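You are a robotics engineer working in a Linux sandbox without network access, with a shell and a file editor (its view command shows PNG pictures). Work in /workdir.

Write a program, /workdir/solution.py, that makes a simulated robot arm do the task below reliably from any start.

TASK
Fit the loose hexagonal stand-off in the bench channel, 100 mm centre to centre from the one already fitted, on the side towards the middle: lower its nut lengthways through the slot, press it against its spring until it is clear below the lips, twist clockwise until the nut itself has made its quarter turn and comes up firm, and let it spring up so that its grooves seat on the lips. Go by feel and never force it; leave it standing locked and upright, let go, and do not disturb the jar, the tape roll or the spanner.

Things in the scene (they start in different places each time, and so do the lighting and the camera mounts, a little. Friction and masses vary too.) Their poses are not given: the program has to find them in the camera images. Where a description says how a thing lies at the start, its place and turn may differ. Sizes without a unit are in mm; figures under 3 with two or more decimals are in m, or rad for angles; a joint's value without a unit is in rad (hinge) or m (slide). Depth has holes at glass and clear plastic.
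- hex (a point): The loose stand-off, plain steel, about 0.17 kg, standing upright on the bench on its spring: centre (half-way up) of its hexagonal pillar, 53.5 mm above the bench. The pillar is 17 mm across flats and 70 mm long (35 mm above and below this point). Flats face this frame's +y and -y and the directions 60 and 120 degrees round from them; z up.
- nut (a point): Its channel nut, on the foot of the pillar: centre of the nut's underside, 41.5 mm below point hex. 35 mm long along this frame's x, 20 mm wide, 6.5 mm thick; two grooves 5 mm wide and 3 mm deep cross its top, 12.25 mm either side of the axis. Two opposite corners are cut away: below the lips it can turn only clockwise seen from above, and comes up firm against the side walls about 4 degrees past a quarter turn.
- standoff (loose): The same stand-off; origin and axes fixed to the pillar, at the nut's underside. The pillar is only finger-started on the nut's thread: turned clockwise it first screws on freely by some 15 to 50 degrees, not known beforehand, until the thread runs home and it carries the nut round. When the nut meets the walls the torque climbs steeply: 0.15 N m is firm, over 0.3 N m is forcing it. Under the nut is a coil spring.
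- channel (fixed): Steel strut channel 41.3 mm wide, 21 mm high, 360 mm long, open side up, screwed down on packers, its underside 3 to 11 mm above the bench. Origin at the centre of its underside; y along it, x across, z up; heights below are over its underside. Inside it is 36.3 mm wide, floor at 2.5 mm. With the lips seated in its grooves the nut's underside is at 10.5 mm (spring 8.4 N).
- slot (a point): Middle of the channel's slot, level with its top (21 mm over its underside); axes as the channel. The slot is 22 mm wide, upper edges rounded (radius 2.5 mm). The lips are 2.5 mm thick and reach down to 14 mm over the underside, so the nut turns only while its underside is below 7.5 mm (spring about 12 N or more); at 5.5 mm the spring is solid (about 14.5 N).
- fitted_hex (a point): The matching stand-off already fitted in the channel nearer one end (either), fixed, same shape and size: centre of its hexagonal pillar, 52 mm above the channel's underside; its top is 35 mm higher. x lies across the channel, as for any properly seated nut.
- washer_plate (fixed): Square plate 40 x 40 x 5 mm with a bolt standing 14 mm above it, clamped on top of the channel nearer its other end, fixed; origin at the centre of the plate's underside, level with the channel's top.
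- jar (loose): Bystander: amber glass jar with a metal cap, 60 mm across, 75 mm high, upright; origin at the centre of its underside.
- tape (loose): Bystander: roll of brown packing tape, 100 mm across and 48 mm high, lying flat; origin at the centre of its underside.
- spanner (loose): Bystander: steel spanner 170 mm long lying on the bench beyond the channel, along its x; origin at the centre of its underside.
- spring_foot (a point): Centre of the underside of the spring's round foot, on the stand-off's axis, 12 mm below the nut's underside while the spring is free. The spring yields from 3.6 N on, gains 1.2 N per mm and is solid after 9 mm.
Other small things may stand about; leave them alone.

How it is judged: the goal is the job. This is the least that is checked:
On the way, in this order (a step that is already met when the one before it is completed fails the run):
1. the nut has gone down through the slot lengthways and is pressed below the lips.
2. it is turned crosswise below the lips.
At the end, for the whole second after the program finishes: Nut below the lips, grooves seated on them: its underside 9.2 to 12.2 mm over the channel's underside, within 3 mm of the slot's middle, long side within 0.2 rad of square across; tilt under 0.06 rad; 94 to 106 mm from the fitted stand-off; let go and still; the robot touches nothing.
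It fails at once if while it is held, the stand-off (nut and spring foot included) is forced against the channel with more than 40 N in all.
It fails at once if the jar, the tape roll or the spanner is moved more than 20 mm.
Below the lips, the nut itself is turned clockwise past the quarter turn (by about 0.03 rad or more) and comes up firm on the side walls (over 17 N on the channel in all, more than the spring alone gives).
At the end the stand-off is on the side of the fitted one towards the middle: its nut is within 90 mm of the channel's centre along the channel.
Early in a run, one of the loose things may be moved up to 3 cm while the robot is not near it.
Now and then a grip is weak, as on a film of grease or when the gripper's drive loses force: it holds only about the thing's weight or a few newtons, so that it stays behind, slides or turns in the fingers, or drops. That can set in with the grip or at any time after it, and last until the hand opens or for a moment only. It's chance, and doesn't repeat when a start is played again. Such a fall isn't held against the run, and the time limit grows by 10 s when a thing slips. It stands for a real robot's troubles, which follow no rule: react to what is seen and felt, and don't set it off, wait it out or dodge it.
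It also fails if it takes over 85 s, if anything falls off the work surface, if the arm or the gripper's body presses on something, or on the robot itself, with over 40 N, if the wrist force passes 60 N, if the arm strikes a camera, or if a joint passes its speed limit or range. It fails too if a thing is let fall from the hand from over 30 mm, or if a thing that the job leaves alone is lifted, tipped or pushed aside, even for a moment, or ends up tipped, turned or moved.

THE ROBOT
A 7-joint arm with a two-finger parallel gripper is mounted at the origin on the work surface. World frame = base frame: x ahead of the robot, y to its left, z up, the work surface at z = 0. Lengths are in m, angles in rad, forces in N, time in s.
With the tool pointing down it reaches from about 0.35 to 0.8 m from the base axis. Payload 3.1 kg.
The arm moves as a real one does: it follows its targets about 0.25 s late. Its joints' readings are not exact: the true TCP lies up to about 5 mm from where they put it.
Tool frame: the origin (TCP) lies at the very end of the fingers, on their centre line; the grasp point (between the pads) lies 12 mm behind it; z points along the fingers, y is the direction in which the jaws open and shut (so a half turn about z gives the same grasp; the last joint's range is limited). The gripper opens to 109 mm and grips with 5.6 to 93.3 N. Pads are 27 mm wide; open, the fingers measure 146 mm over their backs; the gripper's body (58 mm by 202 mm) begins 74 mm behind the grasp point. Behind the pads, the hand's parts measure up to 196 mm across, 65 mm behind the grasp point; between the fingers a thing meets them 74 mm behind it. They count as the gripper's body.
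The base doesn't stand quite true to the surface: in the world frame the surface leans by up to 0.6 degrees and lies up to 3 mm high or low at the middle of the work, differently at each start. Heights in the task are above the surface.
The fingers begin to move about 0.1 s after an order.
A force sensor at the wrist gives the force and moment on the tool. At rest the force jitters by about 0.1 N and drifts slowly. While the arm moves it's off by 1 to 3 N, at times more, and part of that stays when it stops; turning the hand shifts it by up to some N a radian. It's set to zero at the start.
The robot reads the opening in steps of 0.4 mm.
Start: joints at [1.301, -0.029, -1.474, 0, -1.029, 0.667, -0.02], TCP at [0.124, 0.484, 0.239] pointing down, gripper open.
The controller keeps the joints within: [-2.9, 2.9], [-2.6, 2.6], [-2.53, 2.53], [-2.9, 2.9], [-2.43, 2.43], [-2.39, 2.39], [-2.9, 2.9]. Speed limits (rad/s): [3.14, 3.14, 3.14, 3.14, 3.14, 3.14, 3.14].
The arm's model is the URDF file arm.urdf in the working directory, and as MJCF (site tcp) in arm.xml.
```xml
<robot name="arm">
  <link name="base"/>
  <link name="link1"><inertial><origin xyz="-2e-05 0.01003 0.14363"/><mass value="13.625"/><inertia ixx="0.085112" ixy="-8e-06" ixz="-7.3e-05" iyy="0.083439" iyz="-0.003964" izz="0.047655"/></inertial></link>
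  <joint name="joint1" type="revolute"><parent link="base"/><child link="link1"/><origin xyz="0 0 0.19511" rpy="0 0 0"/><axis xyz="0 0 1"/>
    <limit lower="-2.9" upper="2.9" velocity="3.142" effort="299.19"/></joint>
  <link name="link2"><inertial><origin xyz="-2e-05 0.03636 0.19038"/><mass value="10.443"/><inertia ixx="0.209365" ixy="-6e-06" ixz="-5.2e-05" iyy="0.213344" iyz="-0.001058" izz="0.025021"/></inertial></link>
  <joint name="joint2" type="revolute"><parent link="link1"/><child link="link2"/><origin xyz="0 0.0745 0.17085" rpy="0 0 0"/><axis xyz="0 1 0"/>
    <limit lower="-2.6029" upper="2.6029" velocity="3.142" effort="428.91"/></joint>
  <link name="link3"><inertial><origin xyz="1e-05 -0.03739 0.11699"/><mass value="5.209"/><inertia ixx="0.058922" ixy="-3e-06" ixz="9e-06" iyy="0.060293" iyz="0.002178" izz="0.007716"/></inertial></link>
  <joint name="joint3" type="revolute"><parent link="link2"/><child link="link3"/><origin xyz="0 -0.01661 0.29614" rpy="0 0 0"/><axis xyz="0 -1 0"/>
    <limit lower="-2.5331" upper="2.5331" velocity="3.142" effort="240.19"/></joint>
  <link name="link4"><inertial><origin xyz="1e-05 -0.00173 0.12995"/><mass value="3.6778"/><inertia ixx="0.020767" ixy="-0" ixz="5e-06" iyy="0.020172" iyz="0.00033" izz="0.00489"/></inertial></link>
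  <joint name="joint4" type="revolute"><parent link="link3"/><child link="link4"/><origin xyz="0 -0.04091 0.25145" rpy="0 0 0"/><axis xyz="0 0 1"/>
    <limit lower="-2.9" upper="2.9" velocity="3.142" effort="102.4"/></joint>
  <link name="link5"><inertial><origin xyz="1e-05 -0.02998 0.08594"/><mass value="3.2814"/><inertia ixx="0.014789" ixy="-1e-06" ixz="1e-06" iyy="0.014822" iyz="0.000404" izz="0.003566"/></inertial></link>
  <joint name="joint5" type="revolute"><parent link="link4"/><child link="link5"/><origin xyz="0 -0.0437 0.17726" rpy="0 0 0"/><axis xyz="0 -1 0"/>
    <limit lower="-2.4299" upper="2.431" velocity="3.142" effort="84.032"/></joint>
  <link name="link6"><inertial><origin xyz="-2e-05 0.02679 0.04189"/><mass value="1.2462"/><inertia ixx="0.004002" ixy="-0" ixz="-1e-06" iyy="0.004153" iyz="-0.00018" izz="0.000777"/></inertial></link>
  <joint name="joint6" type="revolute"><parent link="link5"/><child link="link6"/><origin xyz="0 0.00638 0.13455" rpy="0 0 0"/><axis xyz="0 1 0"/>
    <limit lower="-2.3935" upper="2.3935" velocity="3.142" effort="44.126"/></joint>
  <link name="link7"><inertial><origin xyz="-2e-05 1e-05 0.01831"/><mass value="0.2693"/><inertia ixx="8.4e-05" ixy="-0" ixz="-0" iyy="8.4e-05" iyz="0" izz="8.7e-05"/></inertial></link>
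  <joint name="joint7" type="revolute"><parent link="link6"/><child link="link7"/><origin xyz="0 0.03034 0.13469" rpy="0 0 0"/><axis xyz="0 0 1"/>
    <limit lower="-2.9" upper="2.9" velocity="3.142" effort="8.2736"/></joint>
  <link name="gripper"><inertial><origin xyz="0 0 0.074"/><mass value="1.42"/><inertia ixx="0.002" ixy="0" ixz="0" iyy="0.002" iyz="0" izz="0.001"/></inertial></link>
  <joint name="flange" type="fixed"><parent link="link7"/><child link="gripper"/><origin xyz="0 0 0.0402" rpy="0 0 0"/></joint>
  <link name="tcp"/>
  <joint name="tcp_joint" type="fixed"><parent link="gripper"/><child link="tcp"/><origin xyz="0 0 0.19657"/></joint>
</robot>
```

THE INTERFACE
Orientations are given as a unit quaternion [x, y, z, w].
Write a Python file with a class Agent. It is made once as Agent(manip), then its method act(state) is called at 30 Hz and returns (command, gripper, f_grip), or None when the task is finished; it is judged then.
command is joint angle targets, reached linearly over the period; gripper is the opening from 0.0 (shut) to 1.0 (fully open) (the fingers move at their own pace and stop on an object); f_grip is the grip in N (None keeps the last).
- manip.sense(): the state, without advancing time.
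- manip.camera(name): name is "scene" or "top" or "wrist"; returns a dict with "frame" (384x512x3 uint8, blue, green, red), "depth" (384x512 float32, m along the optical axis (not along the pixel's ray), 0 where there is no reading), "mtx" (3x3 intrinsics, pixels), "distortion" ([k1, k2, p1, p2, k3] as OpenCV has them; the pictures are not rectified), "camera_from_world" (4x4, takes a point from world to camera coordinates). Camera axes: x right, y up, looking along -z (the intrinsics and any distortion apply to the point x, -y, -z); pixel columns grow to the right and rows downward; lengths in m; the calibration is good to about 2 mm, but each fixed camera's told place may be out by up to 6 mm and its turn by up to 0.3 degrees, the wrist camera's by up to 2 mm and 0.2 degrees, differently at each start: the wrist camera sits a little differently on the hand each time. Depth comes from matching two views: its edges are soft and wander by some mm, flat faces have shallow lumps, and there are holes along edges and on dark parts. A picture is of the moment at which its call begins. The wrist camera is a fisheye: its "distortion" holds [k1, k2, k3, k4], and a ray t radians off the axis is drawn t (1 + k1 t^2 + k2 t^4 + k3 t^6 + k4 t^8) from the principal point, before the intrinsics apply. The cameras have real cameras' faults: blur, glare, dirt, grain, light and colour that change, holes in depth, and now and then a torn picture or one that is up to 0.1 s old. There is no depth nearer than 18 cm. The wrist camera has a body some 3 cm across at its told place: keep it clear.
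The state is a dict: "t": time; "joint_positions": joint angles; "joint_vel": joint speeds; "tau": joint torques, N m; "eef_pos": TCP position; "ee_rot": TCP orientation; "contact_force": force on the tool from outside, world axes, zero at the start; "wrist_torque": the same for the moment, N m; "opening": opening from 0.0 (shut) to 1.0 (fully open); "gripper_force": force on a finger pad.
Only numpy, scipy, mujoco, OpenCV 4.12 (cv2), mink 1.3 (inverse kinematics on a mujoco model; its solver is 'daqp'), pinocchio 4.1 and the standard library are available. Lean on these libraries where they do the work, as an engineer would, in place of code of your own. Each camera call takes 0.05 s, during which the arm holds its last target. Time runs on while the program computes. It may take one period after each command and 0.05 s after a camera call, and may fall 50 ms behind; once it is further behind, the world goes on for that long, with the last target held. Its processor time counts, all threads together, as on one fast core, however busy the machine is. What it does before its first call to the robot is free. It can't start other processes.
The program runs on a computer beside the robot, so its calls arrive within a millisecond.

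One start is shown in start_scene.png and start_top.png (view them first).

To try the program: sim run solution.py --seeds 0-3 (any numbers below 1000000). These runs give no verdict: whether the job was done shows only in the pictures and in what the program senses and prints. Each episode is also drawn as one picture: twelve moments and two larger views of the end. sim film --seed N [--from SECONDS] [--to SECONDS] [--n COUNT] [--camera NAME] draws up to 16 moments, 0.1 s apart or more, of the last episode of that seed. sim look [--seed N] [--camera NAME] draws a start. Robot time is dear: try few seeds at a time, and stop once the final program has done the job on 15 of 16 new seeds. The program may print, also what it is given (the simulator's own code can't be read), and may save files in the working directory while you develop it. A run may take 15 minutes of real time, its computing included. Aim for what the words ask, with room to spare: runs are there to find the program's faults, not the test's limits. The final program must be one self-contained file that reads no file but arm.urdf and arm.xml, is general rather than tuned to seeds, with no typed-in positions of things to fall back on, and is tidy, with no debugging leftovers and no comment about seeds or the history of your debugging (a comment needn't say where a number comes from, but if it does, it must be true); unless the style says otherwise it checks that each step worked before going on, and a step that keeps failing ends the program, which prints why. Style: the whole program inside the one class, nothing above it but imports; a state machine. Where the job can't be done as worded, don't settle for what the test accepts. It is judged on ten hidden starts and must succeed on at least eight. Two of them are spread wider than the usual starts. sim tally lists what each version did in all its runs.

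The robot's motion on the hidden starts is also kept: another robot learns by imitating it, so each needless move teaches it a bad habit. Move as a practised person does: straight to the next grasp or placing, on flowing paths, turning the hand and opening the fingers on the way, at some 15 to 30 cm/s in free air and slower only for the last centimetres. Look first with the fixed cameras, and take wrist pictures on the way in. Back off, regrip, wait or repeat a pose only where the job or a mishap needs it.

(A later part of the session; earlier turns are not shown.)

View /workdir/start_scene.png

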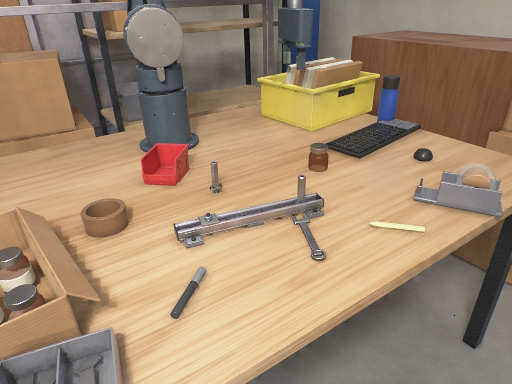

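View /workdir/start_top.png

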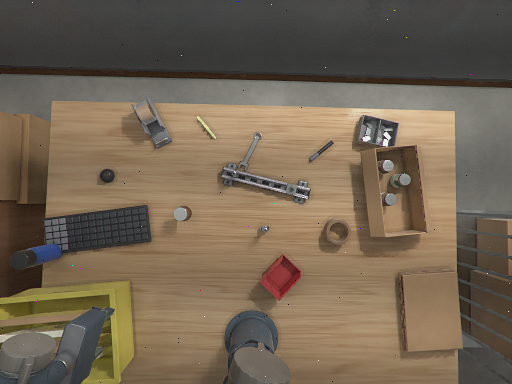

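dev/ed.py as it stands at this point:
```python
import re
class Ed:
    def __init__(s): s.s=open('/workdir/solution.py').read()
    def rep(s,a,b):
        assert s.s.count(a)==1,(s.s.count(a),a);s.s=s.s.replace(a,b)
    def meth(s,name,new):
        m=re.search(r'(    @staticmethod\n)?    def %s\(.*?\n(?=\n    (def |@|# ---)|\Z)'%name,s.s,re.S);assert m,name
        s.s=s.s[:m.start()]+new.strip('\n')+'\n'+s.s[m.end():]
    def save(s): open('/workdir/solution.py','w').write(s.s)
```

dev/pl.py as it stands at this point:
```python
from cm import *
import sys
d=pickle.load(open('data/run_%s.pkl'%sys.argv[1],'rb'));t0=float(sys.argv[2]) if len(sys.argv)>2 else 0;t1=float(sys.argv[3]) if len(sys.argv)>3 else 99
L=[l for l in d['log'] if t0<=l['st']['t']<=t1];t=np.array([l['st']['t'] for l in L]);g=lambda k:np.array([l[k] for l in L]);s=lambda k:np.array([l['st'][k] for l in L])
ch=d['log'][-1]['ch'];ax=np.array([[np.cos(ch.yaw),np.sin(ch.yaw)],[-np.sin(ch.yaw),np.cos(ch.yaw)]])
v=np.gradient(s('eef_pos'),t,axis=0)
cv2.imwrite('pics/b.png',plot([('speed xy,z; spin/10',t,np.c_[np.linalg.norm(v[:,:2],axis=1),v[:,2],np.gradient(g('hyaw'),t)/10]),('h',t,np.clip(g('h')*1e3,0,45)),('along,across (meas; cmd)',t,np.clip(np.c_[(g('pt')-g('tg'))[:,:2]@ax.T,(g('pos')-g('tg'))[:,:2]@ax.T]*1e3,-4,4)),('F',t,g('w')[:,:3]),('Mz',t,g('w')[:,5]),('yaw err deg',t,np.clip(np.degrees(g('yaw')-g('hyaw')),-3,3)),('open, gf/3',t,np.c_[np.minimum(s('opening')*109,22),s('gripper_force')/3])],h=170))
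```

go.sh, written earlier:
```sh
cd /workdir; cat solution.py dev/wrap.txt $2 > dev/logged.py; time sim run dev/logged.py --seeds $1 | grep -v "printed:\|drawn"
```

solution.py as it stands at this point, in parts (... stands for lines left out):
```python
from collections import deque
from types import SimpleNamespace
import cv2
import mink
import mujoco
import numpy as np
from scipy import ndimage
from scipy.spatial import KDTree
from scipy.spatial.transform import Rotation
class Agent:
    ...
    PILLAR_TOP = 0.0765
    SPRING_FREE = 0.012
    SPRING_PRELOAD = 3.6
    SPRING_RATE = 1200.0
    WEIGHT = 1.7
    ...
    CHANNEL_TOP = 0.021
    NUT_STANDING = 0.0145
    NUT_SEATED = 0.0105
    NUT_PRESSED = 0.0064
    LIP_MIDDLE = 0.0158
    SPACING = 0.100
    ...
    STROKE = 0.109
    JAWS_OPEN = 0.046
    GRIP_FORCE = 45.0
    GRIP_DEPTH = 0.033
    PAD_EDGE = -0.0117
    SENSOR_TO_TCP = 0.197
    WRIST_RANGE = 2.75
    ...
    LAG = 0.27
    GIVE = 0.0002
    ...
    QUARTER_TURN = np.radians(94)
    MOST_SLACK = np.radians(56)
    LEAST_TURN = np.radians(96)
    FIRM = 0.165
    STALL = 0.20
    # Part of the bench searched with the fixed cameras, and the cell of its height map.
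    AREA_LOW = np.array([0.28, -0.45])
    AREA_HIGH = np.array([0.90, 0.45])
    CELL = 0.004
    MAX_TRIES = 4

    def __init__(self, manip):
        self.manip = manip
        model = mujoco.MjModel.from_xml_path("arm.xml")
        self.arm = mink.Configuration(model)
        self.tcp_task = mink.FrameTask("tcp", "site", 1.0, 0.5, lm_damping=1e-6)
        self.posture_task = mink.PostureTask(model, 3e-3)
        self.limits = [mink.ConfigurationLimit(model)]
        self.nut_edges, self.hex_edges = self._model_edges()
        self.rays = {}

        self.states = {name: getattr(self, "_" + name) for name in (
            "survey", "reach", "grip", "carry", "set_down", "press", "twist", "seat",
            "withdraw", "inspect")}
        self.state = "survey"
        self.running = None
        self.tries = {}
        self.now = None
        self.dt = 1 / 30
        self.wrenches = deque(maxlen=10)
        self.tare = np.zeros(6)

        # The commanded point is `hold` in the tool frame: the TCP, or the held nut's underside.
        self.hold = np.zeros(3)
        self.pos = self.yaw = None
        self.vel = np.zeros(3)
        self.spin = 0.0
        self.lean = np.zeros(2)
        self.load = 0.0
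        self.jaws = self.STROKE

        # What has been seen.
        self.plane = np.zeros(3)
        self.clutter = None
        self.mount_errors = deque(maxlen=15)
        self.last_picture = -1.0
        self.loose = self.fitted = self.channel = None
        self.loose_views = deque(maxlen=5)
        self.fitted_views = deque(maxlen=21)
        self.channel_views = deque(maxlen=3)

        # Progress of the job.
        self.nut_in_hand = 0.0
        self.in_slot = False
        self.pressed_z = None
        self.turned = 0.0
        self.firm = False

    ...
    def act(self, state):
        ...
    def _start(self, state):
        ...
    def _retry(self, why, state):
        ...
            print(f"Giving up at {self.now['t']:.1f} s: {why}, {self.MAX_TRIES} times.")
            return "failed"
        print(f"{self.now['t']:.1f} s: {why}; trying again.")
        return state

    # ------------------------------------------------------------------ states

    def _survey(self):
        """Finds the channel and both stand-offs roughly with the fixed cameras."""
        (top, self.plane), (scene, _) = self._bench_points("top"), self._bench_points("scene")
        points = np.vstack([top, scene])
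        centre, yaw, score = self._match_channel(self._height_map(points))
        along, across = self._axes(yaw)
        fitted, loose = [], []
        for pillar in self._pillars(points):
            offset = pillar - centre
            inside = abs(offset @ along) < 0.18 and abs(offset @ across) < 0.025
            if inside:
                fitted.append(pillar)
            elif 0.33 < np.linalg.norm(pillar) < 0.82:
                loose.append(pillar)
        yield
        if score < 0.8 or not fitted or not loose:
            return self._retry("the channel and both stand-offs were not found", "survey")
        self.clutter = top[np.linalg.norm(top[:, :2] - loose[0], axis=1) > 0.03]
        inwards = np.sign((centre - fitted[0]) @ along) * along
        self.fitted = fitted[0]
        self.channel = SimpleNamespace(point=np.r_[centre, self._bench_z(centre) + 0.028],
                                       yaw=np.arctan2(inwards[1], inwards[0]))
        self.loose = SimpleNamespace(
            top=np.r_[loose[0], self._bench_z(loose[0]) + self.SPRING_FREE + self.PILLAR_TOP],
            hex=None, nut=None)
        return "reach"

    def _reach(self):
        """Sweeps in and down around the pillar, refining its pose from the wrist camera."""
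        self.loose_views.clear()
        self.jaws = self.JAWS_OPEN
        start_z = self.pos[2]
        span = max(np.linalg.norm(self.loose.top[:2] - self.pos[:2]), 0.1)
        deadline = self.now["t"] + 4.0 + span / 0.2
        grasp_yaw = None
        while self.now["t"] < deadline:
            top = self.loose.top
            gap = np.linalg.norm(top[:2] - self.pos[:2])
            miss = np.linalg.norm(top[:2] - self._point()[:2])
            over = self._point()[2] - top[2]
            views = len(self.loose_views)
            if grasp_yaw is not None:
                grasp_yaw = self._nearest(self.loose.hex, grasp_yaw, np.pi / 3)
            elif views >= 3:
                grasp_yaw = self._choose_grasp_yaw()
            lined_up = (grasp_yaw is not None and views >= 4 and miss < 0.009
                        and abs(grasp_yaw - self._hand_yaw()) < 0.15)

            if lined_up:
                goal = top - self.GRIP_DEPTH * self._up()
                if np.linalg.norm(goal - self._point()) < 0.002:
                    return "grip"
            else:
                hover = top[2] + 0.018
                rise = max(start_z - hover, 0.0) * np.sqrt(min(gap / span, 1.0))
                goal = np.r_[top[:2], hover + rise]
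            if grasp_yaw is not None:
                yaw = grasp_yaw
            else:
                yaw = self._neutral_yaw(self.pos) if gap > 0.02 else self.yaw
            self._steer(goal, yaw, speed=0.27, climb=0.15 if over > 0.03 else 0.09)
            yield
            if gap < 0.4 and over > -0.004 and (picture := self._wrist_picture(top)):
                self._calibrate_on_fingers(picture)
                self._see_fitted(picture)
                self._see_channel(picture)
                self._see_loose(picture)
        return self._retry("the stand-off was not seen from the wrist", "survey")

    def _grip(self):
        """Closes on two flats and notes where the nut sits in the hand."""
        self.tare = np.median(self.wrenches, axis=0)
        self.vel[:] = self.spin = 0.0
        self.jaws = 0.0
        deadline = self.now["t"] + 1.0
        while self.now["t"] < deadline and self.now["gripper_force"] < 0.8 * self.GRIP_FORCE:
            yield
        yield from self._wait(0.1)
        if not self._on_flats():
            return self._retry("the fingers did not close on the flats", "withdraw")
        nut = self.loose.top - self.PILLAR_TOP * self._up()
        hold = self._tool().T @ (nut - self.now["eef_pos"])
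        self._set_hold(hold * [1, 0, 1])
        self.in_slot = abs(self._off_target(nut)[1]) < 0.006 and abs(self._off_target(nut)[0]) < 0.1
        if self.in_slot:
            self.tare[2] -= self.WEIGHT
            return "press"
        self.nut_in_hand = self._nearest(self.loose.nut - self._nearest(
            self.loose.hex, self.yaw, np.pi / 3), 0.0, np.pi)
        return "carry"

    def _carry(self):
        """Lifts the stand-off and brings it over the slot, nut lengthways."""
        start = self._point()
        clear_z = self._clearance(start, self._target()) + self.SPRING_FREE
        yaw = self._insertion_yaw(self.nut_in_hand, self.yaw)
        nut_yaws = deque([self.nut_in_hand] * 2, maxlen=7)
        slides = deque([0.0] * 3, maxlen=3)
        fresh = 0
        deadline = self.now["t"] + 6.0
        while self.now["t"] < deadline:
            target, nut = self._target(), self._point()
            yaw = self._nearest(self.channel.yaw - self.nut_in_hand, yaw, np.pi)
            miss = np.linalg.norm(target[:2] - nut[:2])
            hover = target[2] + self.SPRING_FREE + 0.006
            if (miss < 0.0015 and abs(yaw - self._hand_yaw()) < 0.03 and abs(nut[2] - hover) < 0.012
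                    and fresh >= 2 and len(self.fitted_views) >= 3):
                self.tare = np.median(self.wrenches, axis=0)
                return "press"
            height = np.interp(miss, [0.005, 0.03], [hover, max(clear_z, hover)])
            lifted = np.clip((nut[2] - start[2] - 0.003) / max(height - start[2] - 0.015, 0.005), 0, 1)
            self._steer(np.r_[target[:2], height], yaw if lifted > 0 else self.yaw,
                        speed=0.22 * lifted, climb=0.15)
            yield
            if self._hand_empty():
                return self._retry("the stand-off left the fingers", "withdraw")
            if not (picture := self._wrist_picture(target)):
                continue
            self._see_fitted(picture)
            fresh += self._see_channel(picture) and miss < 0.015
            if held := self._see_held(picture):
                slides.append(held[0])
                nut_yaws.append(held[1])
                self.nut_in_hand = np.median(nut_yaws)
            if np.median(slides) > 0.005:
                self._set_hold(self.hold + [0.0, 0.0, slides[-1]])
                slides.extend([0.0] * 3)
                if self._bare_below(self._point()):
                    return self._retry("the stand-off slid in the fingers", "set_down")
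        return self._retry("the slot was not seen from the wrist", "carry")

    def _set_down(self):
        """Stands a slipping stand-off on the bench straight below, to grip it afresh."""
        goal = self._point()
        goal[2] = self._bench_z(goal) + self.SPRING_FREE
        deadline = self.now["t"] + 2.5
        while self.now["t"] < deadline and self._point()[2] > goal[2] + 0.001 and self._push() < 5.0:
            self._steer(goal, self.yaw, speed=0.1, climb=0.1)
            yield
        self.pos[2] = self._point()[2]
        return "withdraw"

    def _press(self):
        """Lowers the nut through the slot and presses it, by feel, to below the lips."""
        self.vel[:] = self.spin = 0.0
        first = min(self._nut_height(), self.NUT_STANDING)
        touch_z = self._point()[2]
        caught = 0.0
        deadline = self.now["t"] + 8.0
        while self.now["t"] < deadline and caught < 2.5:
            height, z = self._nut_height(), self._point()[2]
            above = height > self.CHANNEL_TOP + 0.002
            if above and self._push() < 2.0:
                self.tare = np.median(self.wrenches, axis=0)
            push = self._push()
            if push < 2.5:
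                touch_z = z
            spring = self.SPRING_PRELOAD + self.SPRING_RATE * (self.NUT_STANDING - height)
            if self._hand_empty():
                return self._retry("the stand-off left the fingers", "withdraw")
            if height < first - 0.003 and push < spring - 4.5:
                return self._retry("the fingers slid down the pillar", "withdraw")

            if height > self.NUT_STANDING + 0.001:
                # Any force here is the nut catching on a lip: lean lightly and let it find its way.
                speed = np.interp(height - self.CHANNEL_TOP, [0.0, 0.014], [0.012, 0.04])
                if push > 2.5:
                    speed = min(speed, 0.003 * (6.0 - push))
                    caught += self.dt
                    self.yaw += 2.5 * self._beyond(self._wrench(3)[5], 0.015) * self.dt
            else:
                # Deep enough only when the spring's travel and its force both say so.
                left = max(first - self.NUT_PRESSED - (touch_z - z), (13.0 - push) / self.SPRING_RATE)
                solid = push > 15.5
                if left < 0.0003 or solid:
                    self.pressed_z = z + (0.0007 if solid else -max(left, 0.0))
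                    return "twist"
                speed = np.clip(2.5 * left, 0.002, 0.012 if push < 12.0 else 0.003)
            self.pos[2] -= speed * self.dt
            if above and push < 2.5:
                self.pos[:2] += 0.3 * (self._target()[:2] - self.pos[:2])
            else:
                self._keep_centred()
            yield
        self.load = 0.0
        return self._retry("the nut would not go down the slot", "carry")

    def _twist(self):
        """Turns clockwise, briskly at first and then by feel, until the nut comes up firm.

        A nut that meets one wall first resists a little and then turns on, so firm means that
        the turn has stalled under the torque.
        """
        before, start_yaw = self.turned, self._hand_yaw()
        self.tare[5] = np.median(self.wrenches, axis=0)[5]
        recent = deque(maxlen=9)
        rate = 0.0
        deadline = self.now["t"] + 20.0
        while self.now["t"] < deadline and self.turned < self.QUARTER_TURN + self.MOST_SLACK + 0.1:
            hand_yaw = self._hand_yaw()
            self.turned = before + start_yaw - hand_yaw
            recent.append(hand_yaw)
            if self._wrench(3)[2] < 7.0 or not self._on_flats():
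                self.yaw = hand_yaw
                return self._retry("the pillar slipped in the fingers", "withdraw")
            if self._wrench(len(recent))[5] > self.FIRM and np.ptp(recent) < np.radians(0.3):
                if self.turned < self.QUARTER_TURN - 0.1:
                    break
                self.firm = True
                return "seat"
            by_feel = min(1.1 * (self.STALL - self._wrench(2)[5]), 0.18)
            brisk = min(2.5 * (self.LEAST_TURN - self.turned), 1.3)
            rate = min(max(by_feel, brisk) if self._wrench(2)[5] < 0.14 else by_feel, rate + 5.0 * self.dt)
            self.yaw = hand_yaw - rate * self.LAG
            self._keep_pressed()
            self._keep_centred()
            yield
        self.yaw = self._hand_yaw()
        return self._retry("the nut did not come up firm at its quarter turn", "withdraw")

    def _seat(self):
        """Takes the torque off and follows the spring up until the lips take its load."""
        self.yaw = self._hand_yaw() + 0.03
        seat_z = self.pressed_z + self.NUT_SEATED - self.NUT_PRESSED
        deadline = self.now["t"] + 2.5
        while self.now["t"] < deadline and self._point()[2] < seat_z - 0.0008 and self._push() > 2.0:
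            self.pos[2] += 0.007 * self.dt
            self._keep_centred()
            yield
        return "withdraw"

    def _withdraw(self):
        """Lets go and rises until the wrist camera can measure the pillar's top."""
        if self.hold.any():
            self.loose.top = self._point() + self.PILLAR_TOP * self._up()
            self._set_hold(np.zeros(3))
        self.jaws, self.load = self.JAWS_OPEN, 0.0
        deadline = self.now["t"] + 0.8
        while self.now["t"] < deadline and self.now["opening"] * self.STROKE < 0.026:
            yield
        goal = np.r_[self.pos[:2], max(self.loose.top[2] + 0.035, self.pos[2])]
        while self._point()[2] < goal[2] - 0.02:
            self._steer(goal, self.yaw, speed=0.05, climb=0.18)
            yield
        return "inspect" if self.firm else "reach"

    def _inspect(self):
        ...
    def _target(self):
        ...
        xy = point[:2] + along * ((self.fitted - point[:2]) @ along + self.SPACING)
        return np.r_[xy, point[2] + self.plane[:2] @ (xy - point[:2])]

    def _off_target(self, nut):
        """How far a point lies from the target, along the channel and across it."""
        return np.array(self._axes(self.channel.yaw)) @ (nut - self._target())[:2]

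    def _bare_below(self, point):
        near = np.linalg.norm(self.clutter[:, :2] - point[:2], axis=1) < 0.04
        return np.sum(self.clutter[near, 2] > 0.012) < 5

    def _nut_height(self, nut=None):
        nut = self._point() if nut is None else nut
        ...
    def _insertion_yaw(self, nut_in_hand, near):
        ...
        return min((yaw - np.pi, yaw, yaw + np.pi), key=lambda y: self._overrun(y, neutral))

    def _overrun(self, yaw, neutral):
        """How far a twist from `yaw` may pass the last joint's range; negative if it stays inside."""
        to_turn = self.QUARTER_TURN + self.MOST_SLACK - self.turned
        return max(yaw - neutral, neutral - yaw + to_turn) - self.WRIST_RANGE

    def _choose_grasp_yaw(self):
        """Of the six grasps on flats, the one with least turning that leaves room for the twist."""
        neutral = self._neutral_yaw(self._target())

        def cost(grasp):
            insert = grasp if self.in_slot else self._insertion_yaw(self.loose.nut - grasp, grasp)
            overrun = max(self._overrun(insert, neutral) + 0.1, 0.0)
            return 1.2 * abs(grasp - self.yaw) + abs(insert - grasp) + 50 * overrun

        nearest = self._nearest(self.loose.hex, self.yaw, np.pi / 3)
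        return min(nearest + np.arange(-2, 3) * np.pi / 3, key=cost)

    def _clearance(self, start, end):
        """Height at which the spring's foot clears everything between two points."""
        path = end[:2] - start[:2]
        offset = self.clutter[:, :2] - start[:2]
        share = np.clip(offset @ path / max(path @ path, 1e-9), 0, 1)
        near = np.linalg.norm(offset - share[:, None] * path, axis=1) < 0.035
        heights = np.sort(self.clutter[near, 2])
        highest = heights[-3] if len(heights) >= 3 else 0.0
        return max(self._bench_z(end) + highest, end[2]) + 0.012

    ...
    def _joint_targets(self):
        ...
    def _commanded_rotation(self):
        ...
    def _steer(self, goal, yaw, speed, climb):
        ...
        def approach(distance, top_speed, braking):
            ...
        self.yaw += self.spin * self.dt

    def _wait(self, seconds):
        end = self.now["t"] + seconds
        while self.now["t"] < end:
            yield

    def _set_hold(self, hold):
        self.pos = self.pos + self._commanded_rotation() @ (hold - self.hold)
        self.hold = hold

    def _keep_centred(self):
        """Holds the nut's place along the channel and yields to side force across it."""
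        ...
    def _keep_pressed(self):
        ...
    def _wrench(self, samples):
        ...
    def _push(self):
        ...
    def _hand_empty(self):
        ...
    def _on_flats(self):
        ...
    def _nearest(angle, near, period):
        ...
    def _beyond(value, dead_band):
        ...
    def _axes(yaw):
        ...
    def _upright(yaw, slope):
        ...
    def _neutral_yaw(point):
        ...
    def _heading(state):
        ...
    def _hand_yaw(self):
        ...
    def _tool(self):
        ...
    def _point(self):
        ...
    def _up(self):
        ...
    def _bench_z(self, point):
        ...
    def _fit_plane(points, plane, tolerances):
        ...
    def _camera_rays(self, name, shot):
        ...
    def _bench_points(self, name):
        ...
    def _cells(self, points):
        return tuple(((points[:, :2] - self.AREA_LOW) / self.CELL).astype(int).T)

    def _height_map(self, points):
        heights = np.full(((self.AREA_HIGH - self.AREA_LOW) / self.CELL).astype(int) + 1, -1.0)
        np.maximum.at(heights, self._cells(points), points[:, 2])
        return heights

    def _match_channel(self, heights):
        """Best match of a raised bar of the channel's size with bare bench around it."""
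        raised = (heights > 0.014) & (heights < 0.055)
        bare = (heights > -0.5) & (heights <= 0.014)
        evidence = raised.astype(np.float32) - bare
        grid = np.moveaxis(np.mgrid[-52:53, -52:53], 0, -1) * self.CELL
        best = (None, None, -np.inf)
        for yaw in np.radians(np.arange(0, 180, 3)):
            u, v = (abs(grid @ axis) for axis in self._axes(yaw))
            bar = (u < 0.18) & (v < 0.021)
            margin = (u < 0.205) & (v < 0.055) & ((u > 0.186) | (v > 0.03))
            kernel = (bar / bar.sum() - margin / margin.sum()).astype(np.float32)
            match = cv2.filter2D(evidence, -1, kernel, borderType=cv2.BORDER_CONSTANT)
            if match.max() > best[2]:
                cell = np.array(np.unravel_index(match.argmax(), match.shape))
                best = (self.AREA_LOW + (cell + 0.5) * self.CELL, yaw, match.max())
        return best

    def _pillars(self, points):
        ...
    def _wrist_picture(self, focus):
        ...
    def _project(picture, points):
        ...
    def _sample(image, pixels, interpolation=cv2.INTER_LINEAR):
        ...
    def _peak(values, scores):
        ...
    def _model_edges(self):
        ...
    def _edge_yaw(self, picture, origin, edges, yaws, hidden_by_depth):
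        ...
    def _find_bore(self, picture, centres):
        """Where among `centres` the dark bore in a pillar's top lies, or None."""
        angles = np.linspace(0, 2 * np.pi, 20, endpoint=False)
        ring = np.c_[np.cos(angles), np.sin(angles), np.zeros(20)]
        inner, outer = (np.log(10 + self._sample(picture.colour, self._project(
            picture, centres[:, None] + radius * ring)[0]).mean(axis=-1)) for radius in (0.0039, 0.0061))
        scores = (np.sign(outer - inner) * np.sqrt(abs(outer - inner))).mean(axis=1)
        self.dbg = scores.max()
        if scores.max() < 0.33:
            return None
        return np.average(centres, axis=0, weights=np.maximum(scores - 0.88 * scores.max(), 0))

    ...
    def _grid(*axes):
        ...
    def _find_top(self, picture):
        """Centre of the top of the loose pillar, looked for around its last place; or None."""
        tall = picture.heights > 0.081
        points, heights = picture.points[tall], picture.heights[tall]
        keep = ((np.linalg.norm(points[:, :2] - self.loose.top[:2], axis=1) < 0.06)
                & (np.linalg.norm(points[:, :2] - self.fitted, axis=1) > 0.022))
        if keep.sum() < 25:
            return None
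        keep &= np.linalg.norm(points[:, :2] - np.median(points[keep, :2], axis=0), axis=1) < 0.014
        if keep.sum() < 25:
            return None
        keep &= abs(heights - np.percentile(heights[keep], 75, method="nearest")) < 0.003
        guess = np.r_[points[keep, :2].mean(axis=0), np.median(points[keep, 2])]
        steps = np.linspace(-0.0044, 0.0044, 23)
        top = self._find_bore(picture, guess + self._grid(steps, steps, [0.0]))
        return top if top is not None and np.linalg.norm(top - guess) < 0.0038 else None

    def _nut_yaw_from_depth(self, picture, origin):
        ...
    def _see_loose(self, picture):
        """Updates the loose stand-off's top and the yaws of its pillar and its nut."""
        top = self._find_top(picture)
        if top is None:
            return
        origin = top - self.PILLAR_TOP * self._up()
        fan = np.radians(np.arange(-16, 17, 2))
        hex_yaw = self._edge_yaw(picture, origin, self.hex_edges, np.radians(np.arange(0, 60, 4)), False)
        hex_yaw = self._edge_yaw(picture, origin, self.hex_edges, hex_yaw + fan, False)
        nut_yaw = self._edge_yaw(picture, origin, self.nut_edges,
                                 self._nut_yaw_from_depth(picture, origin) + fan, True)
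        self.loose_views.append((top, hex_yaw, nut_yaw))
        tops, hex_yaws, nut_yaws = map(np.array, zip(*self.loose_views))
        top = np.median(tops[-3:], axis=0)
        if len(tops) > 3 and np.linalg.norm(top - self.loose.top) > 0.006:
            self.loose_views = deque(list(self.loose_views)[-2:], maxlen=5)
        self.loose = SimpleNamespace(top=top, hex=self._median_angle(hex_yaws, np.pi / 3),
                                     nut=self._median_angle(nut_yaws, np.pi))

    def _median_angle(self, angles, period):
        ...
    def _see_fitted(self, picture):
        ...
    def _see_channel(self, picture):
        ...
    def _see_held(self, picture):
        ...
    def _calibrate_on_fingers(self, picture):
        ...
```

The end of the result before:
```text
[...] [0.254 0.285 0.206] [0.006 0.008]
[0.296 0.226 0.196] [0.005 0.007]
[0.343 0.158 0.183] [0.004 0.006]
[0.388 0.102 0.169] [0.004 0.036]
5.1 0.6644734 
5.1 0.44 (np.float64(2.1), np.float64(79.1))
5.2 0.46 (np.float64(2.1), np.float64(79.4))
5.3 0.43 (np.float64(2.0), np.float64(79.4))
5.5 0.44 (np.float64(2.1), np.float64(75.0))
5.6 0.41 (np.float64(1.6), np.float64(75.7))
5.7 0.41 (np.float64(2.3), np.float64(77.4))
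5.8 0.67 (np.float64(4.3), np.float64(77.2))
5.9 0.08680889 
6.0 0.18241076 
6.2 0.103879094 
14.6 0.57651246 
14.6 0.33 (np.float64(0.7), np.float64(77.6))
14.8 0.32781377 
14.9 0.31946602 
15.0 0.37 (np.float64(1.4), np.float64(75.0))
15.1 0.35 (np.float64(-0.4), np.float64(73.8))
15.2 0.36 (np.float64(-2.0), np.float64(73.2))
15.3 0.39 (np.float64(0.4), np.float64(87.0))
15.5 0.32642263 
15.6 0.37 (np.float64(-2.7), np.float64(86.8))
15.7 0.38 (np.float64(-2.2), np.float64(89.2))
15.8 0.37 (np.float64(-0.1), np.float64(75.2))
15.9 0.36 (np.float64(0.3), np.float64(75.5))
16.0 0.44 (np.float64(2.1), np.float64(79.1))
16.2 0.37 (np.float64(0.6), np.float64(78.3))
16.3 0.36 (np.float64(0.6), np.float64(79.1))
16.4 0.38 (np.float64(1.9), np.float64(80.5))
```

```bash
cd /workdir; cat > dev/e4.py <<'E'
from ed import *
e=Ed()
e.meth('_survey','''
    def _survey(self):
        """Finds the channel and both stand-offs roughly with the fixed cameras."""
        (top, plane), (scene, _) = self._bench_points("top"), self._bench_points("scene")
        points = np.vstack([top, scene])
        pillars = self._pillars(points)
        if not self.fitted_views:
            self.plane = plane
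            if not self._locate_channel(points, pillars):
                yield from self._wait(0.2)
                return self._retry("the channel and its fitted stand-off were not found", "survey")
        loose = [pillar for pillar in pillars
                 if np.linalg.norm(pillar - self.fitted) > 0.035 and 0.33 < np.linalg.norm(pillar) < 0.82]
        if not loose:
            yield from self._wait(0.2)
            return self._retry("no upright loose stand-off is in sight (it may have fallen over)", "survey")
        if self.clutter is None:
            self.clutter = top[np.linalg.norm(top[:, :2] - loose[0], axis=1) > 0.03]
        top_z = self._bench_z(loose[0]) + self.SPRING_FREE + self.PILLAR_TOP
        self.loose = SimpleNamespace(top=np.r_[loose[0], top_z], hex=None, nut=None)
        yield
        return "reach"
''')
e.rep('''    def _match_channel(''','''    def _locate_channel(self, points, pillars):
        """Sets the channel, its yaw pointing from the fitted pillar inwards; tells whether it could."""
        centre, yaw, score = self._match_channel(self._height_map(points))
        along, across = self._axes(yaw)
        fitted = [pillar for pillar in pillars
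                  if abs((pillar - centre) @ along) < 0.18 and abs((pillar - centre) @ across) < 0.025]
        if score < 0.8 or not fitted:
            return False
        self.fitted = fitted[0]
        self.channel = SimpleNamespace(point=np.r_[centre, self._bench_z(centre) + 0.028],
                                       yaw=yaw + np.pi * ((centre - self.fitted) @ along < 0))
        return True

    def _match_channel(''')
e.rep('''        deadline = self.now["t"] + 4.0 + span / 0.2
        grasp_yaw = None
''','''        arrival = self.now["t"] + span / 0.25 + 0.6
        deadline = arrival + 3.0
        grasp_yaw = None
''')
e.rep('''                rise = max(start_z - hover, 0.0) * np.sqrt(min(gap / span, 1.0))
''','''                rise = max(start_z - hover, 0.0) * np.sqrt(min(gap / span, 1.0))
                if not views and self.now["t"] > arrival:
                    rise = 0.09  # From higher up the fingers hide less.
''')
e.rep('''            if lined_up:
                goal = top - self.GRIP_DEPTH * self._up()
''','''            if lined_up:
                deadline = max(deadline, min(self.now["t"] + 1.0, arrival + 6.0))
                goal = top - self.GRIP_DEPTH * self._up()
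''')
e.rep('''        self.nut_in_hand = self._nearest(self.loose.nut - self._nearest(
            self.loose.hex, self.yaw, np.pi / 3), 0.0, np.pi)
''','''        self.pick_place = nut
        self.nut_in_hand = self.loose.nut - self._nearest(self.loose.hex, self.yaw, np.pi / 3)
        self.turned = 0.0
''')
e.rep('''        self.in_slot = abs(self._off_target(nut)[1]) < 0.006 and abs(self._off_target(nut)[0]) < 0.1
''','''''')
e.rep('''        if self.in_slot:
            self.tare[2]''','''        self.in_slot = self._in_channel(nut)
        if self.in_slot:
            self.tare[2]''')
e.rep('''    def _bare_below(''','''    def _in_channel(self, point):
        return bool(np.all(abs(self._off_target(point)) < [0.1, 0.008]))

    def _bare_below(''')
e.rep('''        self.nut_in_hand = 0.0
''','''        self.pick_place = None
        self.nut_in_hand = 0.0
''')
e.meth('_carry','''
    def _carry(self):
        """Lifts the stand-off and brings it over the slot, nut lengthways, watching it on the way."""
        start = self._point()
        clear_z = self._clearance(start, self._target())
        yaw = self._insertion_yaw(self.nut_in_hand, self.yaw)
        nut_yaws = deque([self.nut_in_hand] * 4, maxlen=15)
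        slides = deque([0.0] * 3, maxlen=3)
        close_views = 0
        deadline = self.now["t"] + 6.0
        while self.now["t"] < deadline:
            target, nut = self._target(), self._point()
            yaw = self._nearest(self.channel.yaw - self.nut_in_hand, yaw, np.pi)
            miss = np.linalg.norm(target[:2] - nut[:2])
            hover = target[2] + self.SPRING_FREE + 0.006
            if (miss < 0.0015 and abs(yaw - self._hand_yaw()) < 0.03 and abs(nut[2] - hover) < 0.012
                    and close_views >= 2 and len(self.fitted_views) >= 3):
                if min(slides) > 0.0025:
                    self._set_hold(self.hold + [0.0, 0.0, np.median(slides)])
                self.tare = np.median(self.wrenches, axis=0)
                return "press"
            height = np.interp(miss, [0.005, 0.03], [hover, max(clear_z, hover)])
            lifted = np.clip((nut[2] - start[2] - 0.003) / max(height - start[2] - 0.015, 0.005), 0, 1)
            self._steer(np.r_[target[:2], height], yaw if lifted > 0 else self.yaw,
                        speed=0.22 * lifted, climb=0.15)
            yield
            if self._hand_empty():
                return self._retry("the stand-off left the fingers", "withdraw")
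            if not (picture := self._wrist_picture(target)):
                continue
            self._see_fitted(picture)
            close_views += self._see_channel(picture) and miss < 0.015
            if (slide := self._see_slide(picture)) is not None:
                slides.append(slide)
            if np.median(slides) > 0.005:
                self._set_hold(self.hold + [0.0, 0.0, max(slides)])
                slides.extend([0.0] * 3)
                if self._bare_below(self.pos):
                    return self._retry("the stand-off slid in the fingers", "set_down")
            nut_yaws.append(self._see_nut_in_hand(picture))
            self.nut_in_hand = np.median(nut_yaws)
        return self._retry("the slot was not seen from the wrist", "set_down")
''')
e.meth('_set_down','''
    def _set_down(self):
        """Stands the stand-off on the bench to grip it afresh: right below, or else where it was."""
        self.load = 0.0
        place = self.pos[:2].copy()
        deadline = self.now["t"] + 8.0
        if not self._bare_below(place):
            place = self.pick_place[:2]
            clear_z = self._clearance(self._point(), self.pick_place) + 0.015
            while self.now["t"] < deadline and np.linalg.norm(place - self._point()[:2]) > 0.01:
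                lifted = self._point()[2] > clear_z - 0.01
                self._steer(np.r_[place, clear_z], self.yaw, speed=0.2 * lifted, climb=0.15)
                yield
        goal = np.r_[place, self._bench_z(place) + self.SPRING_FREE]
        while self.now["t"] < deadline and self._point()[2] > goal[2] + 0.001 and self._push() < 6.0:
            climb = np.interp(self.pos[2] - goal[2], [0.015, 0.04], [0.04, 0.15])
            self._steer(goal, self.yaw, speed=0.1, climb=climb)
            yield
        self.pos[2], self.vel[:] = self._point()[2], 0.0
        return "withdraw"
''')
e.rep('''        self.load = 0.0
        return self._retry("the nut would not go down the slot", "carry")''','''        return self._retry("the nut would not go down the slot", "withdraw" if self.in_slot else "set_down")''')
e.rep("        before, start_yaw = self.turned, self._hand_yaw()\n","        before, start_yaw = min(self.turned, self.LEAST_TURN), self._hand_yaw()\n        self.turned = before\n")
e.rep("to_turn = self.QUARTER_TURN + self.MOST_SLACK - self.turned","to_turn = self.QUARTER_TURN + self.MOST_SLACK - min(self.turned, self.LEAST_TURN)")
e.meth('_choose_grasp_yaw','''
    def _choose_grasp_yaw(self):
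        """The grasp on flats with least turning that leaves room for the fingers and for the twist."""
        neutral = self._neutral_yaw(self._target())
        tall = self.clutter[self.clutter[:, 2] > 0.05, :2] - self.loose.top[:2]

        def cost(grasp):
            insert = grasp
            if not self._in_channel(self.loose.top):
                insert = self._insertion_yaw(self.loose.nut - grasp, grasp)
            overrun = max(self._overrun(insert, neutral) + 0.1, 0.0)
            crowded = np.all(abs(tall @ np.array(self._axes(grasp)).T) < [0.025, 0.055], axis=1).sum()
            return 1.2 * abs(grasp - self.yaw) + abs(insert - grasp) + 50 * overrun + 0.5 * crowded

        nearest = self._nearest(self.loose.hex, self.yaw, np.pi / 3)
        return min(nearest + np.arange(-2, 3) * np.pi / 3, key=cost)
''')
e.rep('''"""Height at which the spring's foot clears everything between two points."""''','''"""Height of the nut at which the spring's foot clears everything between two points."""''')
e.rep("axis=1) < 0.035\n        heights = np.sort","axis=1) < 0.045\n        heights = np.sort")
e.rep("return max(self._bench_z(end) + highest, end[2]) + 0.012","return max(self._bench_z(end) + highest, self._target()[2]) + self.SPRING_FREE + 0.01")
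e.meth('_see_held','''
    def _see_slide(self, picture):
        """How far the held pillar has slid out of the fingers, by its bore; None if not seen."""
        tool = self._tool()
        top = self._point() - self.PILLAR_TOP * tool[:, 2]
        shifts = self._grid([0.0], np.linspace(-0.0012, 0.0012, 7), np.linspace(-0.008, 0.032, 61))
        bore = self._find_bore(picture, top + shifts @ tool.T)
        return None if bore is None else (bore - top) @ tool[:, 2]

    def _see_nut_in_hand(self, picture):
        """The held nut's yaw less the hand's."""
        hand_yaw = self._hand_yaw()
        yaws = hand_yaw + self.nut_in_hand + self.YAW_FAN
        return self._edge_yaw(picture, self._point(), self.nut_edges, yaws, True) - hand_yaw
''')
e.rep("        self.dbg = scores.max()\n","")
e.rep('''        fan = np.radians(np.arange(-16, 17, 2))
''','')
e.rep("hex_yaw + fan","hex_yaw + self.YAW_FAN");e.rep("origin) + fan","origin) + self.YAW_FAN")
e.rep("    MAX_TRIES = 4\n","    # Turns tried around a guessed yaw when matching edges.\n    YAW_FAN = np.radians(np.arange(-16, 17, 2))\n    MAX_TRIES = 4\n")
e.rep('''        return top if top is not None and np.linalg.norm(top - guess) < 0.0038 else None
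''','''        if top is not None and np.linalg.norm(top - guess) < 0.0038:
            return top
        # Glare can wash the bore out; depth alone will do if the whole top is in view.
        area = keep.sum() * (np.linalg.norm(guess - picture.eye) / picture.mtx[0, 0]) ** 2
        return guess if 180e-6 < area < 330e-6 else None
''')
e.save()
E
cd dev; python e4.py; cd ..; sed -i "s/nih %.0f'/nih %.0f'/; s/np.degrees(s.nut_in_hand))/np.degrees(s._nearest(s.nut_in_hand,0,np.pi)))/" dev/wrap.txt
cat > dev/drop.txt <<'E'


_Logged = Agent
class Agent(_Logged):
    t0=None
    def key(s): return '%d'%(np.linalg.inv(s.pics[0][3]['camera_from_world'])[0,3]*1e4).round()
    def _find_bore(s,p,c): return None if s.key()=='5678' else super()._find_bore(p,c)
    def _see_nut_in_hand(s,p):
        return super()._see_nut_in_hand(p)+{'5342':.14,'5321':-.14}.get(s.key(),0)
    def _target(s):
        t=super()._target()
        if s.key() in('5241','5672') and s.hold.any() and not s.tries: t[:2]+=s._axes(s.channel.yaw)[1]*{'5241':.0025,'5672':-.006}[s.key()]
        return t
    def _see_channel(s,p):
        h=s.hold;s.tries,k={'x':1},s.tries
        try: return super()._see_channel(p)
        finally: s.tries=k
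    def act(s, st):
        r=super().act(st)
        if r is None: return r
        state,T,D={'5302':('carry',0.55,0.4),'5634':('carry',1.9,.4),'5335':('press',.1,.2)}.get(s.key(),('',0,0))
        if s.state==state and s.t0 is None: s.t0=st['t']
        if s.t0 is not None and T<=st['t']-s.t0<T+D and r[1]==0: r=(r[0],0.0178/0.109,r[2])
        return r
E
rm data/pics_* data/run_*; bash dev/go.sh 3-6 dev/drop.txt; bash dev/go.sh 10-13 dev/drop.txt
```

```text
seed 3: ran (17.48 s, 0.13 s of it while the program computed)
  peaks (forces smoothed over 0.04 s; joint_speed as a share of its limit): {'wrist_N': 14.95, 'joint_speed': 0.41}
    Seated: nut 10.1 mm over the channel's underside, 100.6 mm from the fitted one, 0.1 mm off centre.
    5342_938  survey@0.0 reach@0.3 grip@4.3 carry@4.8 press@6.9 twist@9.6 seat@13.9 withdraw@15.0 inspect@15.9 done@16.1 | pics 47 | Mz 0.208 lat 4.6 Fz 17.7 turned 111 nih 80
seed 4: ran (23.92 s, 0.2 s of it while the program computed)
  peaks (forces smoothed over 0.04 s; joint_speed as a share of its limit): {'wrist_N': 12.15, 'joint_speed': 0.41}
    6.3 s: the stand-off left the fingers; trying again.
    Seated: nut 10.6 mm over the channel's underside, 99.8 mm from the fitted one, 0.2 mm off centre.
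    5302_862  survey@0.0 reach@0.3 grip@4.7 carry@5.1 withdraw@6.3 reach@7.3 grip@11.4 carry@11.8 press@13.4 twist@15.6 seat@20.3 withdraw@21.4 inspect@22.2 done@22.5 | pics 85 | Mz 0.201 lat 3.1 Fz 14.4 turned 118 nih 75
seed 5: ran (18.49 s, 0.19 s of it while the program computed)
  peaks (forces smoothed over 0.04 s; joint_speed as a share of its limit): {'wrist_N': 11.32, 'joint_speed': 0.43}
    Seated: nut 11.0 mm over the channel's underside, 99.2 mm from the fitted one, -1.0 mm off centre.
    5321_985  survey@0.0 reach@0.3 grip@4.6 carry@5.0 press@7.4 twist@9.6 seat@15.0 withdraw@16.0 inspect@16.8 done@17.1 | pics 48 | Mz 0.204 lat 1.8 Fz 14.6 turned 123 nih -52
seed 6: ran (19.17 s, 0.14 s of it while the program computed)
  peaks (forces smoothed over 0.04 s; joint_speed as a share of its limit): {'wrist_N': 13.24, 'joint_speed': 0.56}
    Seated: nut 10.4 mm over the channel's underside, 100.2 mm from the fitted one, 0.4 mm off centre.
    5678_809  survey@0.0 reach@0.3 grip@5.8 carry@6.2 press@8.6 twist@10.6 seat@15.6 withdraw@16.7 inspect@17.6 done@17.8 | pics 58 | Mz 0.205 lat 5.5 Fz 15.4 turned 117 nih 14
4 run
seed 10: ran (28.02 s, 0.14 s of it while the program computed)
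  peaks (forces smoothed over 0.04 s; joint_speed as a share of its limit): {'wrist_N': 12.51, 'joint_speed': 0.41}
    9.4 s: the nut would not go down the slot; trying again.
    Seated: nut 10.6 mm over the channel's underside, 100.4 mm from the fitted one, 0.9 mm off centre.
    5672_827  survey@0.0 reach@0.3 grip@4.2 carry@4.6 press@6.4 set_down@9.4 withdraw@12.4 reach@13.2 grip@14.8 carry@15.2 press@17.0 twist@19.0 seat@24.5 withdraw@25.6 inspect@26.4 done@26.7 | pics 67 | Mz 0.193 lat 3.0 Fz 16.3 turned 126 nih 6
seed 11: ran (18.19 s, 0.21 s of it while the program computed)
  peaks (forces smoothed over 0.04 s; joint_speed as a share of its limit): {'wrist_N': 11.94, 'joint_speed': 0.43}
    Seated: nut 10.8 mm over the channel's underside, 99.6 mm from the fitted one, 0.7 mm off centre.
    5241_931  survey@0.0 reach@0.3 grip@4.9 carry@5.3 press@7.0 twist@8.9 seat@14.6 withdraw@15.7 inspect@16.5 done@16.8 | pics 47 | Mz 0.199 lat 2.7 Fz 15.6 turned 118 nih 13
seed 12: ran (20.18 s, 0.15 s of it while the program computed)
  peaks (forces smoothed over 0.04 s; joint_speed as a share of its limit): {'wrist_N': 11.45, 'joint_speed': 0.48}
    10.2 s: the nut would not go down the slot; trying again.
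    18.1 s: the stand-off was not seen from the wrist; trying again.
    18.3 s: no upright loose stand-off is in sight (it may have fallen over); trying again.
    18.5 s: no upright loose stand-off is in sight (it may have fallen over); trying again.
    18.7 s: no upright loose stand-off is in sight (it may have fallen over); trying again.
    Giving up at 18.9 s: no upright loose stand-off is in sight (it may have fallen over), 4 times.
    5335_1096  survey@0.0 reach@0.3 grip@4.6 carry@5.0 press@7.2 set_down@10.2 withdraw@13.2 reach@14.1 survey@18.1 failed@18.9 | pics 86 | Mz 0.000 lat 1.7 Fz 11.4 turned 0 nih -44
seed 13: ran (34.82 s, 0.18 s of it while the program computed)
  peaks (forces smoothed over 0.04 s; joint_speed as a share of its limit): {'wrist_N': 11.53, 'joint_speed': 0.61}
    10.8 s: the nut would not go down the slot; trying again.
    17.7 s: the stand-off slid in the fingers; trying again.
    Seated: nut 10.3 mm over the channel's underside, 102.1 mm from the fitted one, -0.4 mm off centre.
    5634_909  survey@0.0 reach@0.2 grip@4.6 carry@5.0 press@7.7 set_down@10.8 withdraw@14.9 reach@15.6 grip@17.1 carry@17.5 withdraw@17.7 reach@18.5 grip@20.0 carry@20.5 press@23.3 twist@25.1 seat@31.2 withdraw@32.3 inspect@33.1 done@33.4 | pics 94 | Mz 0.207 lat 2.8 Fz 14.8 turned 127 nih 65
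4 run

real	0m45.875s
user	0m0.026s
sys	0m0.006s

real	1m3.484s
user	0m0.023s
sys	0m0.008s
```

```bash
cd /workdir; python dev/pl.py 5335_1096 6 16; sim film --seed 12 --from 7 --to 14.5 --n 16 --camera wrist
```

View /workdir/pics/b.png

```text
picture: /workdir/pics/part_0_12.png
```

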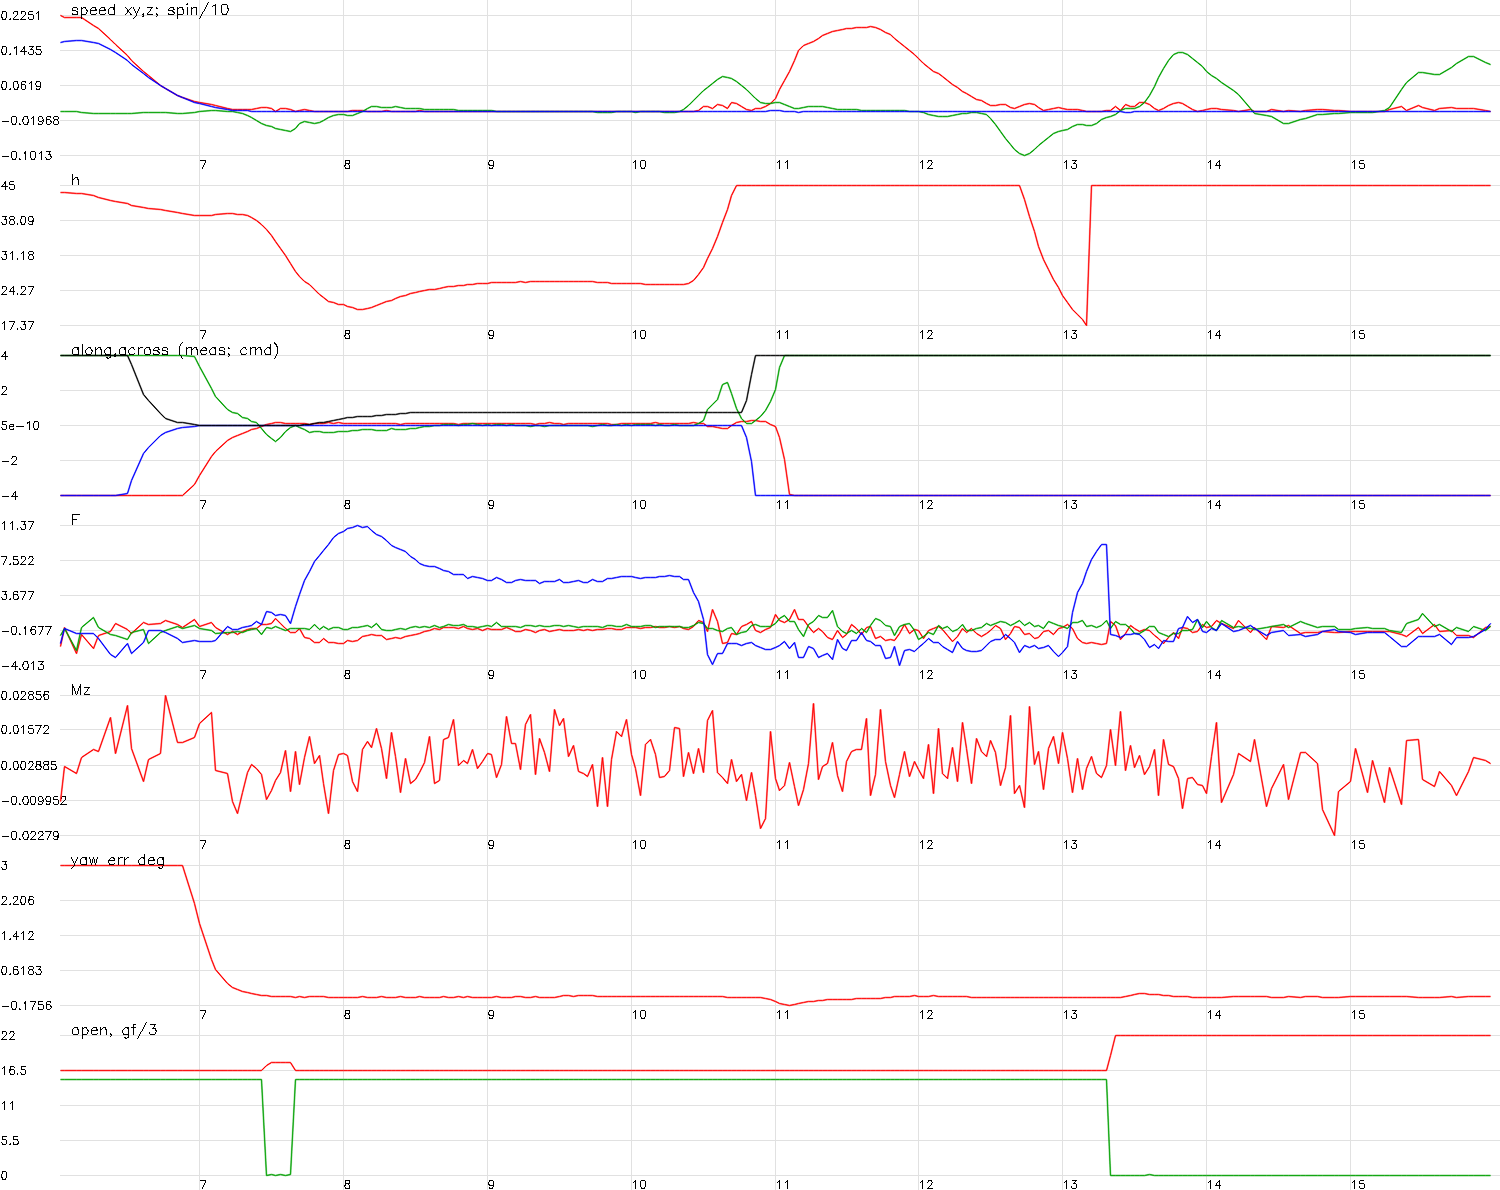

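```bash
cd /workdir; cat > dev/e5.py <<'E'
from ed import *
e=Ed()
e.meth('_seat','''
    def _seat(self):
        """Takes the torque off and follows the spring up until the lips take its load."""
        self.yaw = self._hand_yaw() + 0.03
        yield from self._unload_spring()
        return "withdraw"
''')
e.rep('''        if self.hold.any():
            self.loose.top =''','''        if self.hold.any():
            yield from self._unload_spring()
            self.loose.top =''')
e.rep('''    def _set_hold(''','''    def _unload_spring(self):
        """Rises until the hand no longer holds the spring down, so that letting go is gentle."""
        limit = self._point()[2] + 0.014
        while self._push() > 3.0 and self.pos[2] < limit:
            self.pos[2] += np.clip(0.001 * self._push(), 0.004, 0.011) * self.dt
            if self._in_channel(self.pos):
                self._keep_centred()
            yield

    def _set_hold(''')
e.rep('''                self._keep_centred()
            yield
        return self._retry("the nut would not''','''                self._keep_centred()
            yield
            if caught > 0.5 and not self.in_slot and (picture := self._wrist_picture(self.pos)):
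                slides.append(self._see_slide(picture) or 0.0)
                if min(slides) > 0.003:
                    self._set_hold(self.hold + [0.0, 0.0, np.median(slides)])
                    return self._retry("the stand-off slid in the fingers", "press")
        return self._retry("the nut would not''')
e.rep('''        caught = 0.0
''','''        caught = 0.0
        slides = deque([0.0] * 3, maxlen=3)
''')
e.rep("self._push() < 6.0:","self._push() < 5.0:")
e.save()
E
cd dev; python e5.py; cd ..; sed -i "s/'5302':('carry',0.55,0.4),'5634':('carry',1.9,.4)/'5634':('carry',2.4,.12),'5241':('twist',.3,.3),'5672':('seat',.1,.3)/; s/if s.key() in('5241','5672') and/if False and/" dev/drop.txt; bash dev/go.sh 10-13 dev/drop.txt
```

```text
seed 10: ran (17.01 s, 0.23 s of it while the program computed)
  peaks (forces smoothed over 0.04 s; joint_speed as a share of its limit): {'wrist_N': 13.06, 'joint_speed': 0.41}
    Seated: nut 10.7 mm over the channel's underside, 99.8 mm from the fitted one, 1.0 mm off centre.
    5672_827  survey@0.0 reach@0.3 grip@4.2 carry@4.6 press@6.4 twist@8.5 seat@14.2 withdraw@14.5 inspect@15.3 done@15.6 | pics 43 | Mz 0.201 lat 2.3 Fz 15.4 turned 125 nih 5
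seed 11: ran (16.13 s, 0.13 s of it while the program computed)
  peaks (forces smoothed over 0.04 s; joint_speed as a share of its limit): {'wrist_N': 11.86, 'joint_speed': 0.44}
    9.2 s: the pillar slipped in the fingers; trying again.
    14.0 s: the stand-off was not seen from the wrist; trying again.
    14.2 s: no upright loose stand-off is in sight (it may have fallen over); trying again.
    14.4 s: no upright loose stand-off is in sight (it may have fallen over); trying again.
    14.6 s: no upright loose stand-off is in sight (it may have fallen over); trying again.
    Giving up at 14.8 s: no upright loose stand-off is in sight (it may have fallen over), 4 times.
    5241_931  survey@0.0 reach@0.3 grip@4.5 carry@4.9 press@6.7 twist@8.7 withdraw@9.2 reach@10.0 survey@14.0 failed@14.8 | pics 84 | Mz 0.036 lat 2.0 Fz 14.8 turned 20 nih 12
seed 12: ran (17.97 s, 0.14 s of it while the program computed)
  peaks (forces smoothed over 0.04 s; joint_speed as a share of its limit): {'wrist_N': 21.47, 'joint_speed': 0.48}
    8.6 s: the stand-off slid in the fingers; trying again.
    Seated: nut 11.0 mm over the channel's underside, 99.7 mm from the fitted one, 0.9 mm off centre.
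    5335_1096  survey@0.0 reach@0.3 grip@4.7 carry@5.1 press@7.3 twist@9.8 seat@14.5 withdraw@15.6 inspect@16.4 done@16.6 | pics 50 | Mz 0.205 lat 2.1 Fz 22.0 turned 115 nih -43
seed 13: ran (22.56 s, 0.14 s of it while the program computed)
  peaks (forces smoothed over 0.04 s; joint_speed as a share of its limit): {'wrist_N': 12.43, 'joint_speed': 0.45}
    7.8 s: the stand-off left the fingers; trying again.
    Seated: nut 10.6 mm over the channel's underside, 100.4 mm from the fitted one, -1.0 mm off centre.
    5634_909  survey@0.0 reach@0.3 grip@4.6 carry@5.0 press@7.7 withdraw@7.8 reach@10.4 grip@11.9 press@12.3 twist@13.5 seat@19.2 withdraw@20.1 inspect@20.9 done@21.2 | pics 59 | Mz 0.194 lat 2.5 Fz 15.2 turned 125 nih -54
4 run

real	0m37.213s
user	0m0.015s
sys	0m0.013s
```

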